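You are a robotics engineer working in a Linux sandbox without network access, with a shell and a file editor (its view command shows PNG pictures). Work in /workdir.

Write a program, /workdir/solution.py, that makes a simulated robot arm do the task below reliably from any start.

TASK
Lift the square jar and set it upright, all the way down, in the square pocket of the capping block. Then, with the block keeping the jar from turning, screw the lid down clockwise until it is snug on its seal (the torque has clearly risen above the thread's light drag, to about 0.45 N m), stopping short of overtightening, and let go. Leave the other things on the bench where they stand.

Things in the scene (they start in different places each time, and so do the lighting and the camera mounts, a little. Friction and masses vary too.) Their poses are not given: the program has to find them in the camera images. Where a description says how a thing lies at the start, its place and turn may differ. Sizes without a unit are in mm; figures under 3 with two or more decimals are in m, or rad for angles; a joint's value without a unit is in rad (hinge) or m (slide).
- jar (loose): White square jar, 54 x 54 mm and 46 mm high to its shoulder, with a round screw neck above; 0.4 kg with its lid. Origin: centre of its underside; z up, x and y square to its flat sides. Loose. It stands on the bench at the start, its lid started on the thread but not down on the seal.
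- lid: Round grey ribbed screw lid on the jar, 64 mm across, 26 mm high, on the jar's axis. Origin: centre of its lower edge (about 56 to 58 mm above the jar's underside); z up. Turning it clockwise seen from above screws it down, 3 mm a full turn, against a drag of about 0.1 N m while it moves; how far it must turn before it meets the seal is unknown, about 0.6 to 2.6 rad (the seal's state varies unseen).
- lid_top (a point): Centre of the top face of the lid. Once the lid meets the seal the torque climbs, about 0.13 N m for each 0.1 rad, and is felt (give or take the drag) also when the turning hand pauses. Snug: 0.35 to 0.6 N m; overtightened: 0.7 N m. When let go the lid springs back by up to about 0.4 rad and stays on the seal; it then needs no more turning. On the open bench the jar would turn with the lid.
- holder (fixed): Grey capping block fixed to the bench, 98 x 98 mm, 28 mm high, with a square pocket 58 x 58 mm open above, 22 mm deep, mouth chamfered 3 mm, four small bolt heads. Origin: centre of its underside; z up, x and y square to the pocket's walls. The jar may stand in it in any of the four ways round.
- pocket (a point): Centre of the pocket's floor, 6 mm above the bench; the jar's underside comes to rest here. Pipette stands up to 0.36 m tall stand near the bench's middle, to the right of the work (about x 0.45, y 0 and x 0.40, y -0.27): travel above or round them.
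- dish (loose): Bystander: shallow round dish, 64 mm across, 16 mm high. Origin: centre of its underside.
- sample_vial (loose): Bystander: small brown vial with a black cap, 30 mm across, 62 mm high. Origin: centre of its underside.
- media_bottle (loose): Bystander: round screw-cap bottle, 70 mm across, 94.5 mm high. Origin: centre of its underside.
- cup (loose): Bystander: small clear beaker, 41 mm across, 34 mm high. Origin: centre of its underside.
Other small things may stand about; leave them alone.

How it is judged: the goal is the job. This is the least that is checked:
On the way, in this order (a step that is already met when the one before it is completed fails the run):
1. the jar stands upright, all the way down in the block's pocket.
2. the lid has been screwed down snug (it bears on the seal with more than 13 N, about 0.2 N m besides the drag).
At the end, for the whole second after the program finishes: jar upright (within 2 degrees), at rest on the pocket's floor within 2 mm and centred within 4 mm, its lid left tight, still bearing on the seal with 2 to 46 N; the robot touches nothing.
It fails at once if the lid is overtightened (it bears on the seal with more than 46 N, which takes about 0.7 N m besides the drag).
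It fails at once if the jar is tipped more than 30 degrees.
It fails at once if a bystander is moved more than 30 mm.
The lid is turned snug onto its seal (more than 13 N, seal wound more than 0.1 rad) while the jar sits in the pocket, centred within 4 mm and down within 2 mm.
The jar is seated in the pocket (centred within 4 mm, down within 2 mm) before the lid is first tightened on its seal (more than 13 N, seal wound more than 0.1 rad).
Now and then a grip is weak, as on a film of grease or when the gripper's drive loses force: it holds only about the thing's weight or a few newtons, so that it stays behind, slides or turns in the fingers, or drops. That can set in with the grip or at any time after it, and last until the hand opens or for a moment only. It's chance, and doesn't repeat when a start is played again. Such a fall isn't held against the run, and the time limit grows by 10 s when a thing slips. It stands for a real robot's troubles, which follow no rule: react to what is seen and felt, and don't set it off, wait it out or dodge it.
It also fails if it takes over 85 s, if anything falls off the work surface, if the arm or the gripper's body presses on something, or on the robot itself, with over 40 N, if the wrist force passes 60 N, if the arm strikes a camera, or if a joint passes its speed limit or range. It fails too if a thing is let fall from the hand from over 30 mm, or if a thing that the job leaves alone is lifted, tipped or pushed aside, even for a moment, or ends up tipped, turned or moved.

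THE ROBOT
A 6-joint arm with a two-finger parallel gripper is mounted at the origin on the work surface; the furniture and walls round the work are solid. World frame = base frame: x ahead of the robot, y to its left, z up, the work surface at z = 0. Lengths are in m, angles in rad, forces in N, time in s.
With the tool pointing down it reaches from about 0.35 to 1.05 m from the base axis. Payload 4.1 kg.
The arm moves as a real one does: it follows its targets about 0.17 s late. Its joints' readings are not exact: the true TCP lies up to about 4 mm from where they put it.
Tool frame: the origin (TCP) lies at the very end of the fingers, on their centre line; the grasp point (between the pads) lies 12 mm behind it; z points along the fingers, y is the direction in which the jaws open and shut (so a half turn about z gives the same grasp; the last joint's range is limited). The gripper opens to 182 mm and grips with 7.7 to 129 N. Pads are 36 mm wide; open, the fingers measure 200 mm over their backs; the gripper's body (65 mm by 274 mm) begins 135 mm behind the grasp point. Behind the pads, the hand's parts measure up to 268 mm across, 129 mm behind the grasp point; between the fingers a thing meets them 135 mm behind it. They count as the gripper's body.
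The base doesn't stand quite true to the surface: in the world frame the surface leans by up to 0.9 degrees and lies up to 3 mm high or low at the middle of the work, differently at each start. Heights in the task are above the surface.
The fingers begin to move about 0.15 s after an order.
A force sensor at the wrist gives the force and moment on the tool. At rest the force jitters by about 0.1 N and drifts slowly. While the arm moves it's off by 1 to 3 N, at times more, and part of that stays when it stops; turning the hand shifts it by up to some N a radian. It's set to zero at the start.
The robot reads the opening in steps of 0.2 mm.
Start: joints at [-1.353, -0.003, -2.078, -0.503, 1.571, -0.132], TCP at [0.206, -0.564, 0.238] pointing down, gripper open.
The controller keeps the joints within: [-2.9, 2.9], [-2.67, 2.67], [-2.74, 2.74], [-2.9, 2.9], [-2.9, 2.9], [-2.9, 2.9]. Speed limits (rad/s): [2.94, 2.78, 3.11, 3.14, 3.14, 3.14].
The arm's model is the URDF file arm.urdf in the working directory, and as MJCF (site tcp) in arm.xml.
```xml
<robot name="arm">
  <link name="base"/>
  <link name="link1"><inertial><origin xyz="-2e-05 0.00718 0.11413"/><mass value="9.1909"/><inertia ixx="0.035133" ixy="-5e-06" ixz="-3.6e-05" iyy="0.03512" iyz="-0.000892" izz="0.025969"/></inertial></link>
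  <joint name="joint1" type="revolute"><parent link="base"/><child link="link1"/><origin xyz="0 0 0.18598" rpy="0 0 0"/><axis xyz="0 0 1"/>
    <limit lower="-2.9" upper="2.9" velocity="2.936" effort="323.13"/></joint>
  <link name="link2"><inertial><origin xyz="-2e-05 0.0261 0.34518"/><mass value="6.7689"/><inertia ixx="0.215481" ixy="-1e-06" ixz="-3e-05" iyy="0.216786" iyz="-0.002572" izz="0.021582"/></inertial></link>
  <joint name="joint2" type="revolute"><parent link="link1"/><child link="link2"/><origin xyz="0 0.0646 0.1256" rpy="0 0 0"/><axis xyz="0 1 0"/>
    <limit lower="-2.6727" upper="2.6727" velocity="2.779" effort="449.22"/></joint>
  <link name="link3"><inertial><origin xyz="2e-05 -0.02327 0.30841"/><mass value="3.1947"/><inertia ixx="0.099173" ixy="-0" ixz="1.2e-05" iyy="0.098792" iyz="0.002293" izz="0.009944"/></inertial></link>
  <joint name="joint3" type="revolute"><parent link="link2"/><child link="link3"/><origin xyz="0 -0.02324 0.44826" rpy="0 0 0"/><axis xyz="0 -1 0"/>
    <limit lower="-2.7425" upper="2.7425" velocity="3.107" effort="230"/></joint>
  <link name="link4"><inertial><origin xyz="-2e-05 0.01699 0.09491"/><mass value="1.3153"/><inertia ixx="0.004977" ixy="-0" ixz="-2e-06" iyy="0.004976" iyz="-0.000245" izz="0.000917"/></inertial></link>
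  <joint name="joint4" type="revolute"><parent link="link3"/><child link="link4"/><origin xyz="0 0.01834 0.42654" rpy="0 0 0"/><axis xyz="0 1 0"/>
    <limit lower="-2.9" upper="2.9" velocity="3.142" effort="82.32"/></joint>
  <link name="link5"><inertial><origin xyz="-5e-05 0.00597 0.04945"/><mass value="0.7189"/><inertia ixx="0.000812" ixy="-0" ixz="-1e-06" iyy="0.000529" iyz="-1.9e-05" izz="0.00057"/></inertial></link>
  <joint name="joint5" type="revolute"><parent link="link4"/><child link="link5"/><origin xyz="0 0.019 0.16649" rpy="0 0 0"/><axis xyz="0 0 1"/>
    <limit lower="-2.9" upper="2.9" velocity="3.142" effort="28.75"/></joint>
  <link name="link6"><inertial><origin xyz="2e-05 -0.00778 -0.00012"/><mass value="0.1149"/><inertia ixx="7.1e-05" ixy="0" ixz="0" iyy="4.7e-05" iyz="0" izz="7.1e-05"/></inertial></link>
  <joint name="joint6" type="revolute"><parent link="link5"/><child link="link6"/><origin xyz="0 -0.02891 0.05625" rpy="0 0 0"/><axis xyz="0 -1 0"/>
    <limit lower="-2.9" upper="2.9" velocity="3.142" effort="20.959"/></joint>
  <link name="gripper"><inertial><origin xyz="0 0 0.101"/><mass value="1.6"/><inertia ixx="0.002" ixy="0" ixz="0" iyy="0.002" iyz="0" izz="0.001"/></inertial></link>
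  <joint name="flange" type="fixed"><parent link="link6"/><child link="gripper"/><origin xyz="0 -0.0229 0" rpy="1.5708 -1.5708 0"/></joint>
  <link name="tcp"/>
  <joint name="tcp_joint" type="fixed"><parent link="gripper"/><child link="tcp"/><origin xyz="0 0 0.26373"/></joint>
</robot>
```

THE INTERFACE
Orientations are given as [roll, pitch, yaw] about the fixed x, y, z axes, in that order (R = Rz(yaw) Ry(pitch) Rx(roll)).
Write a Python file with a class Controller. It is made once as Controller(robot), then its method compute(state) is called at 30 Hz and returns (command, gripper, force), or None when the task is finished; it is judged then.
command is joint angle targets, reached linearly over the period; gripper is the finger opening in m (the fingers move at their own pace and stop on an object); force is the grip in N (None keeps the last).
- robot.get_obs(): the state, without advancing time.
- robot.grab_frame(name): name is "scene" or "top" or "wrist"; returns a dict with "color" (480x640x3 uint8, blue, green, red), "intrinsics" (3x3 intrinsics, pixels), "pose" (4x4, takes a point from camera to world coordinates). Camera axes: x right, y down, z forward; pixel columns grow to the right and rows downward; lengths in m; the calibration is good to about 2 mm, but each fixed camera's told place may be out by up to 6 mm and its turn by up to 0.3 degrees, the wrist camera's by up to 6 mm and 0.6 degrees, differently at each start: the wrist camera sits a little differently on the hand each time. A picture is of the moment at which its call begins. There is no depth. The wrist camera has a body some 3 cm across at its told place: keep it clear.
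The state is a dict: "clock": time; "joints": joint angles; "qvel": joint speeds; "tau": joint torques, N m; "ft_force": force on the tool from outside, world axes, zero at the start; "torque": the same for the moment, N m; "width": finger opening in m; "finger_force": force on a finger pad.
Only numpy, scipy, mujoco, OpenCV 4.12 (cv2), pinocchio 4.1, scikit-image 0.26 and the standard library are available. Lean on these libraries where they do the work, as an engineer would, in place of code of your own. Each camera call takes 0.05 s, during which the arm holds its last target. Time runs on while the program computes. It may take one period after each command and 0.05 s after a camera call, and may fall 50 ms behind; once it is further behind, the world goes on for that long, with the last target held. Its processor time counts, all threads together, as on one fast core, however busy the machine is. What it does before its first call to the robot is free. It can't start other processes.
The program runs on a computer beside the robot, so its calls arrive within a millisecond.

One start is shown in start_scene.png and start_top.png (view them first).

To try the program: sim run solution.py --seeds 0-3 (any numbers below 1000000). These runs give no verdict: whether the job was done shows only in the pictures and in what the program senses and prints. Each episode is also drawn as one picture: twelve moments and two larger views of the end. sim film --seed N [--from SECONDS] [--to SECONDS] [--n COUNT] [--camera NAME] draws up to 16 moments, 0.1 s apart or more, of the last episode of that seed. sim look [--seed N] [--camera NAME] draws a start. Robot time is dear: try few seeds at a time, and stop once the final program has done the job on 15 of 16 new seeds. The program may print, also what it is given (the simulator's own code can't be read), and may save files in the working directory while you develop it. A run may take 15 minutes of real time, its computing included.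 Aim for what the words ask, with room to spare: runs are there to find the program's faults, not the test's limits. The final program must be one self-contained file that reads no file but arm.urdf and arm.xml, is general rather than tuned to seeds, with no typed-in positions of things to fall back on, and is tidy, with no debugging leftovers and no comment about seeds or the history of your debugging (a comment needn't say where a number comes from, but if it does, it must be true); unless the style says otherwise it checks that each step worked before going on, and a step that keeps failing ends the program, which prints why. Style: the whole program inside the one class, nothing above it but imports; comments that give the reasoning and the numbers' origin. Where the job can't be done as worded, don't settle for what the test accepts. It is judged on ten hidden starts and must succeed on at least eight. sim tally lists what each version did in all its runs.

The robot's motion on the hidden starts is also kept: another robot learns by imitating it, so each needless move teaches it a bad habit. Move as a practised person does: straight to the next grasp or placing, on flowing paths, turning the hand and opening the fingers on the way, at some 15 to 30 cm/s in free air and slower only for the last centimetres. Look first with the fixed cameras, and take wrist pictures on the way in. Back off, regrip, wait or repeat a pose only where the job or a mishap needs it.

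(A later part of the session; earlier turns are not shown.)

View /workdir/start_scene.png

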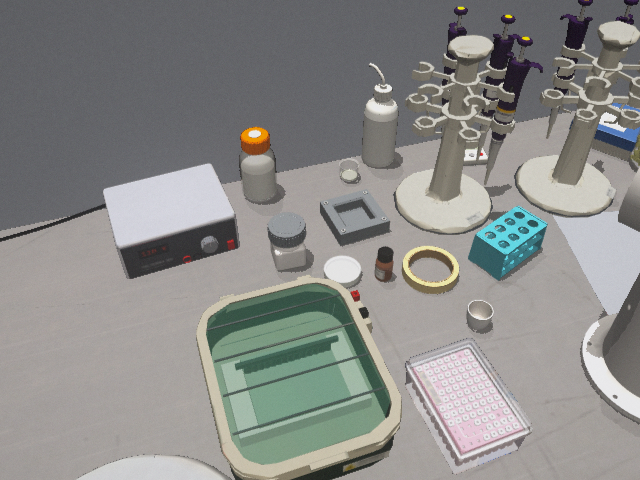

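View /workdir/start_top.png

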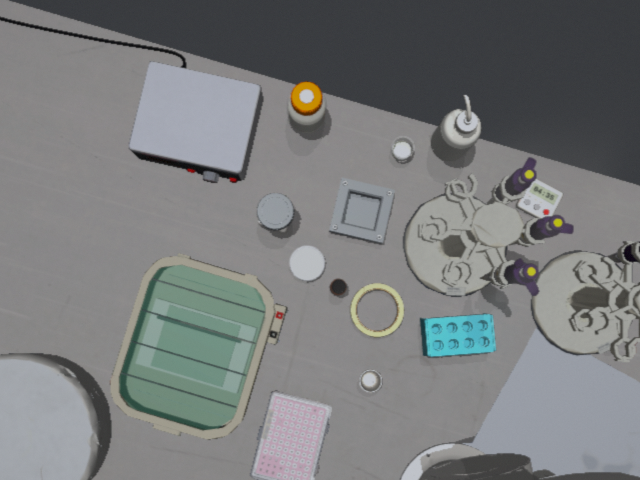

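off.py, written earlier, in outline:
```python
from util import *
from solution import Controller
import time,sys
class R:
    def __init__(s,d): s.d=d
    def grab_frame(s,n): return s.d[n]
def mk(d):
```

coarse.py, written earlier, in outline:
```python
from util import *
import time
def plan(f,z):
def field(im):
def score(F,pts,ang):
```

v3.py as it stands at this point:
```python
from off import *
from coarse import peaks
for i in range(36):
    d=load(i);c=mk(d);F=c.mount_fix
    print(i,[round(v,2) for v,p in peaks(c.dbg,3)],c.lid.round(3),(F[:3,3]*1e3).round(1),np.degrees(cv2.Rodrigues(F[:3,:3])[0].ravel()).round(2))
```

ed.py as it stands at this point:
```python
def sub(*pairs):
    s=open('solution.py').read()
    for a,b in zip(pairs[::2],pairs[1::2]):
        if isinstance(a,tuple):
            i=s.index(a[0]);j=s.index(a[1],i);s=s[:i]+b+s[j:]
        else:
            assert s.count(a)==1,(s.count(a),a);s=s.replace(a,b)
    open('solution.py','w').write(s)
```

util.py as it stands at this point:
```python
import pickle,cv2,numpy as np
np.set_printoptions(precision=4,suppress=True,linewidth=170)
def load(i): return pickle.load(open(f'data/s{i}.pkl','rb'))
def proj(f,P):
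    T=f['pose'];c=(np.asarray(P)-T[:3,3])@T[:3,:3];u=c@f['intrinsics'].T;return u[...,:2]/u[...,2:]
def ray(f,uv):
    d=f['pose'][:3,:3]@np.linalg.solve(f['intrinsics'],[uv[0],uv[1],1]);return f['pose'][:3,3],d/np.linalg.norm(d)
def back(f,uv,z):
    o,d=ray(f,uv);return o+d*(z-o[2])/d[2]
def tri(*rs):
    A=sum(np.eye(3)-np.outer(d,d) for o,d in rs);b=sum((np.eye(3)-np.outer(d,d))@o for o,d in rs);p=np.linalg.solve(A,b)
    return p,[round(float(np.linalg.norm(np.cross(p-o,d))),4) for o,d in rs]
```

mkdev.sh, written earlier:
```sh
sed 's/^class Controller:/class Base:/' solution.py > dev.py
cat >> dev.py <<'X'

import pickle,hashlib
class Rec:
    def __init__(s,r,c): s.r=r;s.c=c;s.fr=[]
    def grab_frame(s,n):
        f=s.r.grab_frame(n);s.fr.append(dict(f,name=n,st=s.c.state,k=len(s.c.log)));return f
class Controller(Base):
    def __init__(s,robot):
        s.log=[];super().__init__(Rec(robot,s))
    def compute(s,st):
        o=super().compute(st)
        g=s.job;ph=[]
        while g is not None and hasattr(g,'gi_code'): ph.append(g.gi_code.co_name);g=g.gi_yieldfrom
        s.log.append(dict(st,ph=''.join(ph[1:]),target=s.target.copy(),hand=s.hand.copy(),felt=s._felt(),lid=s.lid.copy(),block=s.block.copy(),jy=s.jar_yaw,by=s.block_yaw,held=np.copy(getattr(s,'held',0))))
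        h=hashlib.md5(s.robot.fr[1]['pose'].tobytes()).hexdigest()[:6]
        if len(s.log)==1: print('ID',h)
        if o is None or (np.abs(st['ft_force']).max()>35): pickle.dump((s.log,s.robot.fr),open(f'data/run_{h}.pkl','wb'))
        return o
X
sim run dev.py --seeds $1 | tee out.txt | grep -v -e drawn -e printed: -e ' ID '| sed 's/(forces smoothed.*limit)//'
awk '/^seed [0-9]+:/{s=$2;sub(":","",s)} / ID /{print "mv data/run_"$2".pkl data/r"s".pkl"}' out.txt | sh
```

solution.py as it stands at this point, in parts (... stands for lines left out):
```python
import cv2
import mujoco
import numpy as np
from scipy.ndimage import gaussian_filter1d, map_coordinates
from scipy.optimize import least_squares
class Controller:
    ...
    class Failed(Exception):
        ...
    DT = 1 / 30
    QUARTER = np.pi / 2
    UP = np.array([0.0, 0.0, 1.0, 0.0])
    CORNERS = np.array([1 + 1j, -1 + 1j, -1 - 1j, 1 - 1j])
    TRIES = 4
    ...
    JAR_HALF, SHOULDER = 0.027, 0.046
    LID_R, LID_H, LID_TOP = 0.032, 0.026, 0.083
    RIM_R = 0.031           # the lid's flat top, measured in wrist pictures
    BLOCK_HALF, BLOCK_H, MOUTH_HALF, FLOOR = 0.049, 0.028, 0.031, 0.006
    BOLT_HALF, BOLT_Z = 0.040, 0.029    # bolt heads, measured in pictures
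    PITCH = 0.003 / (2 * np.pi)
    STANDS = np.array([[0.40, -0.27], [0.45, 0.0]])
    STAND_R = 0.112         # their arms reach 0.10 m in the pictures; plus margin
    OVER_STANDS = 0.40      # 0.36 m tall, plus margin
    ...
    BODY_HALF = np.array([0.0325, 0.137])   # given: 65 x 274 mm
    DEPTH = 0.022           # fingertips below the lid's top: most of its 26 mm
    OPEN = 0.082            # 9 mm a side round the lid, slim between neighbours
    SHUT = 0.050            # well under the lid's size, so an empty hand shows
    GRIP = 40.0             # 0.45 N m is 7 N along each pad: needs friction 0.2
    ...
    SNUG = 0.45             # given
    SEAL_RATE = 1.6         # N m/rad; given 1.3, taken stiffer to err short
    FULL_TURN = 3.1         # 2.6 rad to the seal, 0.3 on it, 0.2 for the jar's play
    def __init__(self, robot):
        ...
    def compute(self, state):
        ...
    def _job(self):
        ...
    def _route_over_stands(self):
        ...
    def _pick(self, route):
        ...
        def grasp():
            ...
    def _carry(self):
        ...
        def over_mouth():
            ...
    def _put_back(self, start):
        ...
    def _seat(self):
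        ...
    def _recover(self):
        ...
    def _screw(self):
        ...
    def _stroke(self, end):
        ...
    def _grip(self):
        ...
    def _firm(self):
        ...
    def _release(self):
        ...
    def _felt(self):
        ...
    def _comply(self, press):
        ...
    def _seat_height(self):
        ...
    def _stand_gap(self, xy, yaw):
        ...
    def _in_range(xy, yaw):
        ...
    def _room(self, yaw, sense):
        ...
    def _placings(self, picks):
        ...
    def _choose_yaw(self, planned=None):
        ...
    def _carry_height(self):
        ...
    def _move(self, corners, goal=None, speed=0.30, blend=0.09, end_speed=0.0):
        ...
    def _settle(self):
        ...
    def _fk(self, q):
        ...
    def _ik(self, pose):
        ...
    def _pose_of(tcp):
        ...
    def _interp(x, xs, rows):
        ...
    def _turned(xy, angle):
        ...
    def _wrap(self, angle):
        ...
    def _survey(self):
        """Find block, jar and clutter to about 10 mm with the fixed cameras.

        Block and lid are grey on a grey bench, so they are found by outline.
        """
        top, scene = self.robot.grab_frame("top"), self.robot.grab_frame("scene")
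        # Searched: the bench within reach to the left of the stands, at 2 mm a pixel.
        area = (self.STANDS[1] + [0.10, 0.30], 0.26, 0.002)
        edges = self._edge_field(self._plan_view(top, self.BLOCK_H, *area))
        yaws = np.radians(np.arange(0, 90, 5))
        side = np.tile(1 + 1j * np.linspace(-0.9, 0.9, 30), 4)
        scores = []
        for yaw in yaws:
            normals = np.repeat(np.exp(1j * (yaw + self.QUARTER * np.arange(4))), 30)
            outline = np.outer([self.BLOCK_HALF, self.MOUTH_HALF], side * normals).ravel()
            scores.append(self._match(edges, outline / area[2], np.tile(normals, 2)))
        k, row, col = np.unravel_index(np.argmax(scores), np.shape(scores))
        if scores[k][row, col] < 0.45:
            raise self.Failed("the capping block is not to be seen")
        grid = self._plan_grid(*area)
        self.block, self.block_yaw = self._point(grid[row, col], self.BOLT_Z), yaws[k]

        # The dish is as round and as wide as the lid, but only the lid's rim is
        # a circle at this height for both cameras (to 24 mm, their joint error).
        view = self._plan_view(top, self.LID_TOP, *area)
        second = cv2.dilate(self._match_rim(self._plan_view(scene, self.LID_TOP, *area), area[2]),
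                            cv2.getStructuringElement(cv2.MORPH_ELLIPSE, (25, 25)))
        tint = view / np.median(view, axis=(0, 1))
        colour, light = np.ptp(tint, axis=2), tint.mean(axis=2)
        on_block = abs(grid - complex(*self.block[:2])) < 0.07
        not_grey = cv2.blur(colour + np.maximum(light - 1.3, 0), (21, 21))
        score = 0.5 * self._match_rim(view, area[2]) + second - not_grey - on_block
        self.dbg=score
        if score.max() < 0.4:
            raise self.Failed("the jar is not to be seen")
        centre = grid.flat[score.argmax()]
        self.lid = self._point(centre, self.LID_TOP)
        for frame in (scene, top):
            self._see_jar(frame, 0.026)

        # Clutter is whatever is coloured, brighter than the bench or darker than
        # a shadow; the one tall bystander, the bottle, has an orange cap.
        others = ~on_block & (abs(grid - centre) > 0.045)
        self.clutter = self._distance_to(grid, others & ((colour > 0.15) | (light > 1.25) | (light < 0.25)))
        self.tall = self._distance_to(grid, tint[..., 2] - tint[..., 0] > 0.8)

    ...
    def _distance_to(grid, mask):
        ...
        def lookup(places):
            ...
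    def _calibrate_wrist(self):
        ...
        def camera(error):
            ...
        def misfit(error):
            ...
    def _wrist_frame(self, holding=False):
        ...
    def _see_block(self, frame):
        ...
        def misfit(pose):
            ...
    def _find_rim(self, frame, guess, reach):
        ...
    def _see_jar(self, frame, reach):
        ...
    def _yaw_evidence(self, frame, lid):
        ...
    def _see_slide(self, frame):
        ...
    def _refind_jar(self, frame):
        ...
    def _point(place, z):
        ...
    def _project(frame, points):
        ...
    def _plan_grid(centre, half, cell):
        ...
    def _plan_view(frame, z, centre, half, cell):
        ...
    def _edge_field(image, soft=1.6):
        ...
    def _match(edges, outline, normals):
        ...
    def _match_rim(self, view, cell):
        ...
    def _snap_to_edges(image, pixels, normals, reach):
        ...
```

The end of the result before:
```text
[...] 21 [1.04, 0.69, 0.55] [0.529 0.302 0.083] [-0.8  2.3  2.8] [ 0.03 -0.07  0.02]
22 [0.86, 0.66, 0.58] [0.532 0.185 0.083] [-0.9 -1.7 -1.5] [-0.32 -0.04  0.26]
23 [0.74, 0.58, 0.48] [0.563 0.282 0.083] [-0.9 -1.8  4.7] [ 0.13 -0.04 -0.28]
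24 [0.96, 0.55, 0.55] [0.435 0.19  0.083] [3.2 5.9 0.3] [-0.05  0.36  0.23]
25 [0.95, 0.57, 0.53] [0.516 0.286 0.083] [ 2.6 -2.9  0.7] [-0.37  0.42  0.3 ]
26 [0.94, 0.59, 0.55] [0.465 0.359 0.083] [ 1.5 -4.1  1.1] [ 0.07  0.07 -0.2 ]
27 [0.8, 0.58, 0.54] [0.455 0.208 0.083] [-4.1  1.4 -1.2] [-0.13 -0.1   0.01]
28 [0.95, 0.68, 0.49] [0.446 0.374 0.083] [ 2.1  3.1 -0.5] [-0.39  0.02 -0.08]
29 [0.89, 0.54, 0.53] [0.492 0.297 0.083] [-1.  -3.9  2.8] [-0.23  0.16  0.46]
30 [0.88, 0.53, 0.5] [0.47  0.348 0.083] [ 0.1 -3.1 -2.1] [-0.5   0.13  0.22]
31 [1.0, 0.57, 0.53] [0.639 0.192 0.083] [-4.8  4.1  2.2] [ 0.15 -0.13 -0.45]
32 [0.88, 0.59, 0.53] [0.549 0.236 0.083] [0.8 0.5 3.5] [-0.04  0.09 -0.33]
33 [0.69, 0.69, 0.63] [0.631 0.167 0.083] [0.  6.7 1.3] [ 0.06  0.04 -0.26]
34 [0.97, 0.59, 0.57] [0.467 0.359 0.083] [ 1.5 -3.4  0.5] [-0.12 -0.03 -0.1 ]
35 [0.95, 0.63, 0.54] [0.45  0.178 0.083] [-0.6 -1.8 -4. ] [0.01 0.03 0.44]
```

```bash
cd /workdir; cat > v3.py <<'E'
from off import *
from coarse import peaks
for i in range(36):
    d=load(i);c=mk(d);G=c._plan_grid(c.STANDS[1]+[.1,.3],.26,.002);o=[]
    for v,p in peaks(c.dbg,4):
        L=c._point(G[p[1],p[0]],.083);a=c._find_rim(d['top'],L,.015);b=c._find_rim(d['scene'],L,.026)
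        if not(a and b): o.append('%.2f -'%v);continue
        f=d['scene'];e=complex(*(f['pose'][:2,3]-b[0][:2]));n=e/abs(e)*np.exp(1j*np.linspace(-1,1,30));g=f['color'].mean(2)
        def S(r,z): u=c._project(f,c._point(complex(*b[0][:2])+r*n,z));return g[np.clip(u.imag.round().astype(int),0,479),np.clip(u.real.round().astype(int),0,639)]
        o.append('%.2f t%.2f s%.2f band%.2f'%(v,a[2],b[2],np.median(S(.032,.07)/S(.02,.083))))
    print(i,' | '.join(o))
E
python3 v3.py
```

```text
0 0.84 t0.59 s0.72 band0.56 | 0.67 t0.36 s0.72 band0.56 | 0.51 - | 0.51 -
1 0.92 t0.63 s0.69 band0.47 | 0.50 - | 0.49 - | 0.49 -
2 0.79 t0.64 s0.50 band0.51 | 0.48 - | 0.48 - | 0.41 -
3 0.75 t0.74 s0.48 band0.41 | 0.57 - | 0.56 - | 0.54 -
4 0.84 t0.68 s0.66 band0.46 | 0.60 - | 0.55 - | 0.54 -
5 0.93 t0.58 s0.69 band0.31 | 0.65 - | 0.56 - | 0.56 -
6 0.93 t0.68 s0.72 band0.46 | 0.61 - | 0.54 - | 0.54 -
7 0.93 t0.64 s0.67 band0.40 | 0.56 - | 0.50 - | 0.50 -
8 0.82 t0.80 s0.53 band0.48 | 0.52 - | 0.50 - | 0.45 -
9 0.82 t0.78 s0.47 band0.38 | 0.76 t0.36 s0.71 band0.84 | 0.58 t0.29 s0.47 band0.38 | 0.49 -
10 0.90 t0.69 s0.66 band0.61 | 0.59 - | 0.53 - | 0.52 -
11 0.98 t0.78 s0.71 band0.56 | 0.46 - | 0.43 - | 0.42 -
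12 0.98 t0.61 s0.78 band0.40 | 0.63 - | 0.53 - | 0.53 -
13 0.95 t0.66 s0.70 band0.42 | 0.73 - | 0.55 - | 0.54 -
14 0.92 t0.69 s0.61 band0.61 | 0.48 - | 0.47 - | 0.41 -
15 0.87 t0.69 s0.63 band0.35 | 0.60 - | 0.55 - | 0.50 -
16 0.85 t0.64 s0.63 band0.34 | 0.78 - | 0.70 - | 0.58 t0.27 s0.55 band0.34
17 1.04 t0.65 s0.78 band0.48 | 0.77 - | 0.73 - | 0.67 -
18 0.79 t0.55 s0.57 band0.53 | 0.52 - | 0.49 - | 0.46 -
19 0.94 t0.63 s0.71 band0.47 | 0.55 - | 0.54 - | 0.53 -
20 0.81 t0.69 s0.57 band0.50 | 0.60 - | 0.56 - | 0.45 -
21 1.04 t0.66 s0.76 band0.32 | 0.69 - | 0.55 - | 0.52 -
22 0.86 t0.68 s0.59 band0.51 | 0.66 - | 0.58 - | 0.52 -
23 0.74 t0.50 s0.49 band0.60 | 0.58 - | 0.48 - | 0.46 -
24 0.96 t0.78 s0.68 band0.32 | 0.55 - | 0.55 - | 0.54 -
25 0.95 t0.64 s0.71 band0.46 | 0.57 - | 0.53 - | 0.49 -
26 0.94 t0.66 s0.68 band0.46 | 0.59 - | 0.55 - | 0.51 -
27 0.80 t0.66 s0.55 band0.40 | 0.58 t0.32 s0.55 band0.40 | 0.54 - | 0.50 -
28 0.95 t0.66 s0.70 band0.47 | 0.68 t0.38 s0.68 band0.48 | 0.49 - | 0.45 -
29 0.89 t0.55 s0.58 band0.51 | 0.54 - | 0.53 - | 0.51 -
30 0.88 t0.55 s0.60 band0.48 | 0.53 - | 0.50 - | 0.47 -
31 1.00 t0.76 s0.69 band0.41 | 0.57 - | 0.53 - | 0.52 -
32 0.88 t0.63 s0.62 band0.34 | 0.59 - | 0.53 - | 0.52 -
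33 0.69 t0.67 s0.44 band0.50 | 0.69 - | 0.63 - | 0.61 -
34 0.97 t0.62 s0.75 band0.47 | 0.59 - | 0.57 - | 0.51 -
35 0.95 t0.73 s0.62 band0.52 | 0.63 - | 0.54 - | 0.51 -
```

```bash
cd /workdir; python3 - <<'E'
from ed import sub
sub("0.5 * self._match_rim(view, area[2]) + second - not_grey","self._match_rim(view, area[2]) * np.maximum(second, 0) - not_grey","score.max() < 0.4","score.max() < 0.1")
from off import *
from coarse import peaks
print([[round(v,2) for v,p in peaks(mk(load(i)).dbg,2)] for i in range(36)])
E
bash mkdev.sh 0-3
cat > show.py <<'E'
from util import *
import sys
log,fr=pickle.load(open(f'data/r{sys.argv[1]}.pkl','rb'))
a,b,n=map(float,sys.argv[2:5])
for l in log[::int(n)]:
  if a<=l['clock']<=b: print('%.2f %-20s'%(l['clock'],l['ph']),(l['hand']*[1e3,1e3,1e3,1]).round(2),((l['target']-l['hand'])*[1e3,1e3,1e3,1]).round(2),l['felt'].round(2),round(l['width']*1e3,1),round(l['finger_force']))
E
```

```text
[[0.3, 0.08], [0.37, 0.05], [0.29, 0.05], [0.27, 0.05], [0.32, 0.07], [0.35, 0.04], [0.37, 0.06], [0.38, 0.05], [0.3, 0.06], [0.33, 0.18], [0.35, 0.08], [0.44, 0.07], [0.38, 0.07], [0.37, 0.1], [0.37, 0.04], [0.34, 0.06], [0.32, 0.11], [0.45, 0.08], [0.25, 0.08], [0.38, 0.04], [0.31, 0.03], [0.47, 0.06], [0.33, 0.09], [0.23, 0.02], [0.41, 0.05], [0.4, 0.05], [0.37, 0.03], [0.28, 0.05], [0.38, 0.07], [0.34, 0.05], [0.33, 0.1], [0.46, 0.04], [0.33, 0.05], [0.21, 0.07], [0.39, 0.06], [0.41, 0.06]]
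seed 0: stopped at 8.69 s: the arm or the gripper's body pressed on something with over 40 N (gripper body/arm wrist3 on wall_y1_c0) (8.69 s, 0.14 s of it while the program computed)
  peaks : {'wrist_N': 45.24, 'joint_speed': 0.39}
seed 1: ran (25.35 s, 0.13 s of it while the program computed)
  peaks : {'wrist_N': 46.23, 'joint_speed': 0.26}
    Mishap: the jar did not come to rest on the pocket's floor
    Mishap: the jar did not come to rest on the pocket's floor
    Mishap: no firm grip on the lid
    Mishap: no firm grip on the lid
    Giving up: the jar is not to be seen standing upright
seed 2: stopped at 5.41 s: the force at the wrist passed 60 N (5.41 s, 0.13 s of it while the program computed)
  peaks : {'wrist_N': 71.01, 'joint_speed': 0.24}
    Mishap: the fingers met something on the way down
seed 3: stopped at 4.13 s: the arm or the gripper's body pressed on something with over 40 N (gripper body/arm wrist3 on wall_y1_c0) (4.13 s, 0.07 s of it while the program computed)
  peaks : {'wrist_N': 44.72, 'joint_speed': 0.24}
4 run
```

```bash
cd /workdir; ls pics; python3 show.py 0 8.2 9 2; python3 show.py 3 3.7 5 2; python3 show.py 2 4.6 6 2;  python3 show.py 1 5 12 3
python3 -c "
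from util import *
for i in range(8):
    f=load(i)['top'];g=cv2.GaussianBlur(f['color'].mean(2),(0,0),1);P=[]
    for u in (30,90,150,200,365,430,600):
        v0=int(10+u*.235);a=max(v0-35,1);v=a+np.argmax(np.diff(g[a:v0+35,u]))+.5;P.append(back(f,(u,v),0))
    P=np.array(P);from scipy.stats import theilslopes;print(theilslopes(P[:,0],P[:,1],method='joint')[:2])
"
```

```bash
cd /workdir; cp $(ls -t pics/film_*_1.png | head -1) a.png; cp $(ls -t pics/film_*_2.png | head -1) b.png;cp $(ls -t pics/film_*_3.png | head -1) c.png
```

View /workdir/a.png

View /workdir/b.png

```text
film_13_2.png
film_41_0.png
film_41_1.png
film_41_2.png
film_41_3.png
part_0_2.png
8.21 _carry               [570.48 236.99 113.47   2.09] [ 15.83 -25.26  -2.02  -0.04] [-1.98 -0.48 -3.41  0.  ] 63.5 40
8.28 _carry               [576.6  227.38 113.37   2.08] [ 13.15 -21.44  -2.66  -0.04] [-1.14 -0.53 -3.16 -0.  ] 63.5 40
8.39 _carry               [585.36 213.73 112.45   2.05] [  7.24 -12.59  -3.06  -0.02] [-0.55 -1.11 -3.15 -0.01] 63.5 40
8.46 _carry               [588.26 208.58 111.48   2.04] [  6.53 -11.12  -4.38  -0.02] [-0.62 -1.15 -2.96 -0.  ] 63.5 40
8.53 _carry               [590.14 204.45 110.09   2.04] [ 5.48 -8.37 -6.65 -0.01] [-1.03 -0.21 -3.1   0.01] 63.5 40
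8.59 _carry               [591.24 200.62 107.71   2.03] [ 4.39 -4.58 -7.86 -0.01] [-0.87 -0.36 -3.05  0.01] 63.5 40
8.66 _carry               [592.31 198.01 104.77   2.03] [ 3.33 -1.97 -7.75 -0.01] [-13.64  -0.26  -0.5    0.78] 63.5 40
3.76 _pick                [543.82 136.74 348.36   0.99] [  4.93  17.02 -61.95   0.14] [-0.31  0.67  1.04  0.02] 182.2 0
3.88 _pick                [547.58 146.22 318.44   1.07] [  4.    12.48 -50.11   0.11] [-0.61  0.4  -1.01  0.02] 182.2 0
3.94 _pick                [549.91 149.72 305.6    1.1 ] [  4.48  14.08 -55.5    0.12] [-1.27  0.29 -0.98 -0.01] 182.2 0
4.01 _pick                [553.8  153.7  292.86   1.14] [  3.17  14.79 -61.24   0.12] [-1.04 -0.97  1.21 -0.01] 182.2 0
4.08 _pick                [557.28 158.23 277.18   1.18] [  2.01  14.36 -64.29   0.12] [-0.69 -1.23  1.13 -0.  ] 182.2 0
4.65 _pick                [536.39 267.89 230.4    2.27] [  3.13  22.22 -47.02   0.13] [-1.08  0.45 -0.41  0.02] 182.2 0
4.72 _pick                [539.46 275.   219.5    2.31] [  1.61  21.43 -54.53   0.12] [-1.33 -0.44  1.08 -0.  ] 182.2 0
4.78 _pick                [542.7  282.53 206.4    2.36] [ -0.65  18.14 -59.3    0.1 ] [-0.71 -0.04  1.7   0.02] 182.2 0
4.85 _pick                [545.   289.56 190.05   2.39] [ -2.57  13.13 -58.54   0.07] [-0.59  1.12  0.91  0.04] 182.2 0
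4.92 _pick                [546.16 295.17 171.85   2.42] [ -3.76   8.01 -53.68   0.05] [-0.62  0.54  0.24  0.03] 182.2 0
4.98 _pick                [546.46 298.9  153.95   2.44] [ -4.14   4.38 -47.07   0.03] [-1.09  0.44 -1.34  0.03] 182.2 0
5.10 _pick                [545.95 301.55 127.54   2.46] [ -3.75   1.74 -30.31   0.01] [-1.01  0.23 -2.08  0.02] 182.2 0
5.17 _pick                [545.29 301.77 117.28   2.46] [ -3.32   1.42 -28.39   0.01] [-1.25 -0.27 -2.05  0.02] 182.2 0
5.23 _pick                [546.12 302.29 110.21   2.46] [ -4.38   0.76 -28.43   0.01] [-1.37  0.04 -0.93  0.01] 182.2 0
5.30 _pick                [546.79 302.63 103.15   2.46] [ -5.23   0.32 -27.38   0.  ] [-1.03  0.32  0.1   0.02] 182.2 0
5.37 _pick                [546.74 302.61  95.63   2.46] [ -5.3    0.25 -24.92   0.  ] [-1.21  0.47 -0.29  0.02] 182.2 0
5.03 _pick                [546.6  151.2   80.78   0.43] [ -3.07   0.92 -13.32   0.  ] [0.21 2.18 0.36 0.04] 182.2 0
5.13 _pick_grip           [544.83 151.54  72.93   0.43] [-1.26  0.59 -6.95  0.  ] [ 0.05  0.08 -0.14 -0.  ] 182.2 0
5.23 _pick_grip           [543.91 151.82  68.32   0.43] [-0.34  0.31 -2.35  0.  ] [-0.09  0.03 -0.03 -0.  ] 182.2 0
5.33 _pick_grip           [543.72 152.02  66.69   0.43] [-0.15  0.11 -0.72  0.  ] [-0.05 -0.13  0.03 -0.  ] 176.7 0
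5.43 _pick_grip           [543.95 152.16  66.66   0.43] [-0.38 -0.03 -0.69  0.  ] [ 0.05 -0.04  0.07  0.  ] 155.1 0
5.53 _pick_grip           [544.02 152.2   66.72   0.43] [-0.45 -0.07 -0.75  0.  ] [-0.02  0.    0.04  0.  ] 130.5 0
5.63 _pick_grip           [543.95 152.2   66.68   0.43] [-0.38 -0.07 -0.71  0.  ] [-0.01  0.02 -0.02 -0.  ] 105.6 0
5.73 _pick_grip           [543.88 152.19  66.58   0.43] [-0.31 -0.06 -0.61 -0.  ] [-0.04 -0.02  0.01 -0.  ] 80.4 0
5.83 _pick_grip           [543.74 152.2   66.19   0.43] [-0.17 -0.07 -0.22 -0.  ] [-0.56 -0.53  3.06 -0.01] 63.3 40
5.98 _carry               [543.84 152.2   66.21   0.43] [-0.27 -0.07  1.86 -0.  ] [-1.94  0.16  5.25  0.  ] 63.3 40
6.08 _carry               [543.84 152.2   66.21   0.43] [-0.27 -0.07  9.41 -0.  ] [-2.02  0.15  5.33 -0.01] 63.3 40
6.18 _carry               [542.56 152.02  66.44   0.43] [ 1.    0.13 24.13  0.  ] [ 0.13  0.2  -1.62 -0.  ] 63.3 40
6.28 _carry               [537.4  151.32  71.03   0.43] [ 3.84  4.71 34.51  0.03] [ 0.12  0.28 -6.16  0.  ] 63.3 40
6.43 _carry               [535.17 153.65  91.6    0.45] [-0.41 13.24 21.47  0.1 ] [-0.66 -0.27 -5.67 -0.  ] 63.3 40
6.53 _carry               [534.81 158.79 102.97   0.5 ] [-7.63 20.81 11.24  0.16] [ 0.85 -0.93 -3.52 -0.01] 63.3 40
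6.63 _carry               [531.01 168.03 108.87   0.57] [-11.43  24.31   5.34   0.19] [ 0.01 -0.79 -4.18 -0.01] 63.3 40
6.73 _carry               [527.43 180.46 113.09   0.67] [-15.46  24.64   1.13   0.2 ] [-0.84 -1.38 -3.73 -0.  ] 63.3 40
6.83 _carry               [521.94 193.52 114.95   0.78] [-17.58  24.32  -0.74   0.2 ] [ 0.    0.42 -4.63  0.  ] 63.3 40
6.93 _carry               [513.86 206.22 114.57   0.88] [-17.1   24.36  -0.36   0.2 ] [-0.56  0.49 -4.7  -0.  ] 63.3 40
7.03 _carry               [505.82 218.92 114.23   0.99] [-16.6   24.3   -0.02   0.2 ] [-1.12  0.45 -4.5  -0.  ] 63.3 40
7.13 _carry               [498.07 231.64 114.12   1.1 ] [-15.14  22.11   0.07   0.19] [-1.12  0.75 -4.21 -0.01] 63.3 40
7.23 _carry               [490.72 243.74 114.05   1.2 ] [-12.69  18.23  -0.33   0.15] [-1.61  1.04 -5.11  0.01] 63.3 40
7.38 _carry               [481.89 257.77 113.55   1.31] [-7.67 10.58 -0.95  0.09] [-2.1   0.64 -4.5  -0.  ] 63.3 40
7.48 _carry               [478.03 263.4  113.01   1.36] [-6.7   9.8  -2.49  0.08] [-1.33  0.55 -4.29  0.01] 63.3 40
7.58 _carry               [474.15 268.49 112.3    1.41] [-4.28  7.16 -6.34  0.06] [-1.65  0.36 -4.48  0.  ] 63.3 40
7.68 _carry               [472.46 273.26 111.86   1.44] [ -2.61   2.41 -11.09   0.02] [-2.06  0.26 -4.04  0.  ] 63.3 40
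7.78 _seat                [471.29 275.51 107.49   1.46] [ -1.43   0.16 -10.61   0.01] [-1.63  0.57 -3.18 -0.01] 63.3 40
7.88 _seat                [469.93 275.56 101.14   1.46] [-0.08  0.11 -8.26  0.  ] [-2.01  0.86 -4.47 -0.01] 63.3 40
7.98 _seat                [469.57 275.43  96.15   1.47] [ 0.27  0.24 -7.27  0.  ] [-1.69  0.3  -4.36 -0.01] 63.3 40
8.08 _seat                [471.17 276.32  93.58   1.47] [-1.37 -0.64  0.04  0.  ] [-7.14  2.51 12.02 -0.01] 63.3 40
8.18 _seat                [471.62 277.05  91.87   1.47] [-2.01 -1.33  2.09  0.  ] [-16.01   4.29  30.31   0.03] 63.3 40
8.28 _seat                [471.72 276.92  92.19   1.47] [-2.3  -1.15  2.12  0.  ] [-12.77   4.22  24.43   0.03] 63.3 40
8.38 _seat                [471.35 276.6   92.46   1.47] [-2.02 -0.83  1.97  0.  ] [-5.07 -0.94  6.78 -0.  ] 63.3 40
8.48 _seat                [470.92 276.42  92.58   1.47] [-1.61 -0.65  1.85  0.  ] [-1.67 -1.03  3.63 -0.04] 63.3 40
8.58 _seat                [470.18 276.15  92.86   1.47] [-0.87 -0.37  1.56  0.  ] [-0.43  0.12  2.74  0.01] 63.3 40
8.68 _seat                [469.58 275.92  93.28   1.47] [-0.27 -0.15  1.13  0.  ] [-0.98  0.41 -0.85  0.01] 63.3 40
8.78 _seat                [469.3  275.83  93.58   1.47] [ 0.01 -0.06 -3.17  0.  ] [-1.54  0.45 -3.52  0.01] 63.3 40
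8.88 _seat                [469.26 275.81  93.56   1.47] [ 0.05 -0.04 -7.15  0.  ] [-1.32  0.64 -3.8  -0.  ] 63.3 40
8.98 _seat                [469.64 276.68  92.64   1.47] [-0.35 -0.91 -7.57 -0.  ] [-4.    1.57  5.26 -0.01] 63.3 40
9.08 _seat                [470.81 278.11  90.96   1.47] [-1.63 -2.29  1.4  -0.  ] [-11.62   5.84  28.65  -0.04] 63.3 40
9.18 _seat                [470.56 278.01  91.18   1.47] [-1.51 -2.15  1.51 -0.  ] [-7.79  3.2  20.74  0.01] 63.3 40
9.28 _seat                [469.62 277.14  91.66   1.47] [-0.58 -1.28  1.11 -0.  ] [0.53 0.33 6.13 0.04] 63.3 40
9.38 _seat                [468.87 276.85  91.83   1.47] [ 0.17 -0.99  0.94 -0.  ] [-0.09  0.72  3.25  0.03] 63.3 40
9.48 _seat                [468.36 276.65  91.86   1.47] [ 0.68 -0.79  0.91 -0.  ] [0.33 1.37 4.06 0.05] 63.3 40
9.58 _seat                [468.03 276.51  91.9    1.47] [ 1.01 -0.65  0.87 -0.  ] [0.37 1.39 3.95 0.05] 63.3 40
9.68 _seat                [467.83 276.43  91.93   1.47] [ 1.21 -0.57  0.83 -0.  ] [0.35 1.24 3.47 0.05] 63.3 40
9.78 _seat                [467.71 276.38  91.96   1.47] [ 1.32 -0.52  0.81 -0.  ] [0.29 1.16 3.21 0.05] 63.3 40
9.88 _seat                [467.65 276.36  91.98   1.47] [ 1.38 -0.49  0.79 -0.  ] [0.11 1.12 2.92 0.05] 63.3 40
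9.98 _seat                [467.62 276.34  91.99   1.47] [ 1.42 -0.48  0.77 -0.  ] [-0.03  1.06  2.65  0.05] 63.3 40
10.08 _seat                [467.6  276.33  92.     1.47] [ 1.44 -0.47  0.77 -0.  ] [0.04 1.07 2.55 0.05] 63.3 40
10.18 _seat                [467.59 276.33  92.01   1.47] [ 1.45 -0.47  0.76 -0.  ] [-0.    1.01  2.4   0.05] 63.3 40
10.28 _seat                [467.58 276.33  92.01   1.47] [ 1.45 -0.46  0.75 -0.  ] [0.05 0.93 2.23 0.05] 63.3 40
10.38 _seat                [467.58 276.32  92.02   1.47] [ 1.45 -0.46  0.75 -0.  ] [0.05 0.86 2.19 0.04] 63.3 40
10.48 _recover_release     [467.58 276.32  92.02   1.47] [0. 0. 0. 0.] [0.13 0.94 2.09 0.05] 63.3 40
10.58 _recover_release     [467.58 276.33  92.02   1.47] [ 0.01 -0.   -0.   -0.  ] [-0.11  0.91  2.31  0.04] 63.3 40
10.68 _recover_move        [467.47 276.33  91.93   1.47] [ 0.12 -0.    2.    0.  ] [-2.06  1.27 -0.44 -0.01] 74.8 0
10.78 _recover_move        [467.64 276.38  92.35   1.47] [-0.06 -0.05  9.21  0.  ] [-2.09  0.81 -0.67 -0.  ] 81.2 0
10.88 _recover_move        [466.01 275.7   94.11   1.47] [ 1.57  0.62 22.15  0.  ] [-1.07  0.89 -0.37 -0.  ] 81.9 0
10.98 _recover_move        [463.73 274.77 100.93   1.47] [ 3.85  1.55 27.87  0.  ] [-1.75  0.57 -1.54 -0.  ] 81.9 0
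11.08 _recover_move        [464.98 275.29 114.99   1.47] [ 2.6   1.04 19.02  0.  ] [-2.3   0.3  -0.08 -0.  ] 82.1 0
11.18 _recover_settle      [466.84 276.05 127.8    1.47] [0.74 0.27 7.17 0.  ] [-1.34  0.51  0.79 -0.01] 82.1 0
11.28 _recover_settle      [467.6  276.36 133.89   1.47] [-0.02 -0.04  1.08  0.  ] [-1.4   0.64  0.9  -0.01] 82.1 0
11.43 _pick                [466.96 276.1  134.31   1.47] [ 0.44  1.09 -1.06  0.  ] [-1.43  0.65 -0.03 -0.01] 82.1 0
11.53 _pick                [466.99 276.11 134.35   1.47] [-0.23  4.35 -7.64  0.  ] [-1.33  0.39 -0.31 -0.01] 82.1 0
11.63 _pick                [467.32 276.25 133.13   1.47] [ -1.73  10.02 -18.03   0.  ] [-2.17  0.19  0.09 -0.  ] 82.1 0
11.73 _pick                [471.   280.09 128.78   1.46] [ -6.4   11.17 -23.64   0.01] [-1.54 -0.72  0.57 -0.01] 82.1 0
11.83 _pick                [471.94 286.33 119.21   1.47] [ -8.13   8.84 -21.89   0.01] [-1.15  0.57  0.65 -0.01] 82.1 0
11.93 _pick                [470.07 291.21 108.33   1.47] [ -6.88   7.02 -17.13   0.01] [-1.28  0.71  0.46 -0.01] 82.1 0
(np.float64(0.23492526258296617), np.float64(0.6617393958607711))
(np.float64(0.23249833211234036), np.float64(0.6506584559279927))
(np.float64(0.23532993259600332), np.float64(0.6615218841983339))
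(np.float64(0.22571576447056435), np.float64(0.6615819840563761))
(np.float64(0.268359523214511), np.float64(0.6537244912004601))
(np.float64(0.23471503720119977), np.float64(0.6595481112856899))
(np.float64(0.22370332387740138), np.float64(0.6667599274151542))
(np.float64(0.24135547541987842), np.float64(0.6563610655475076))
```

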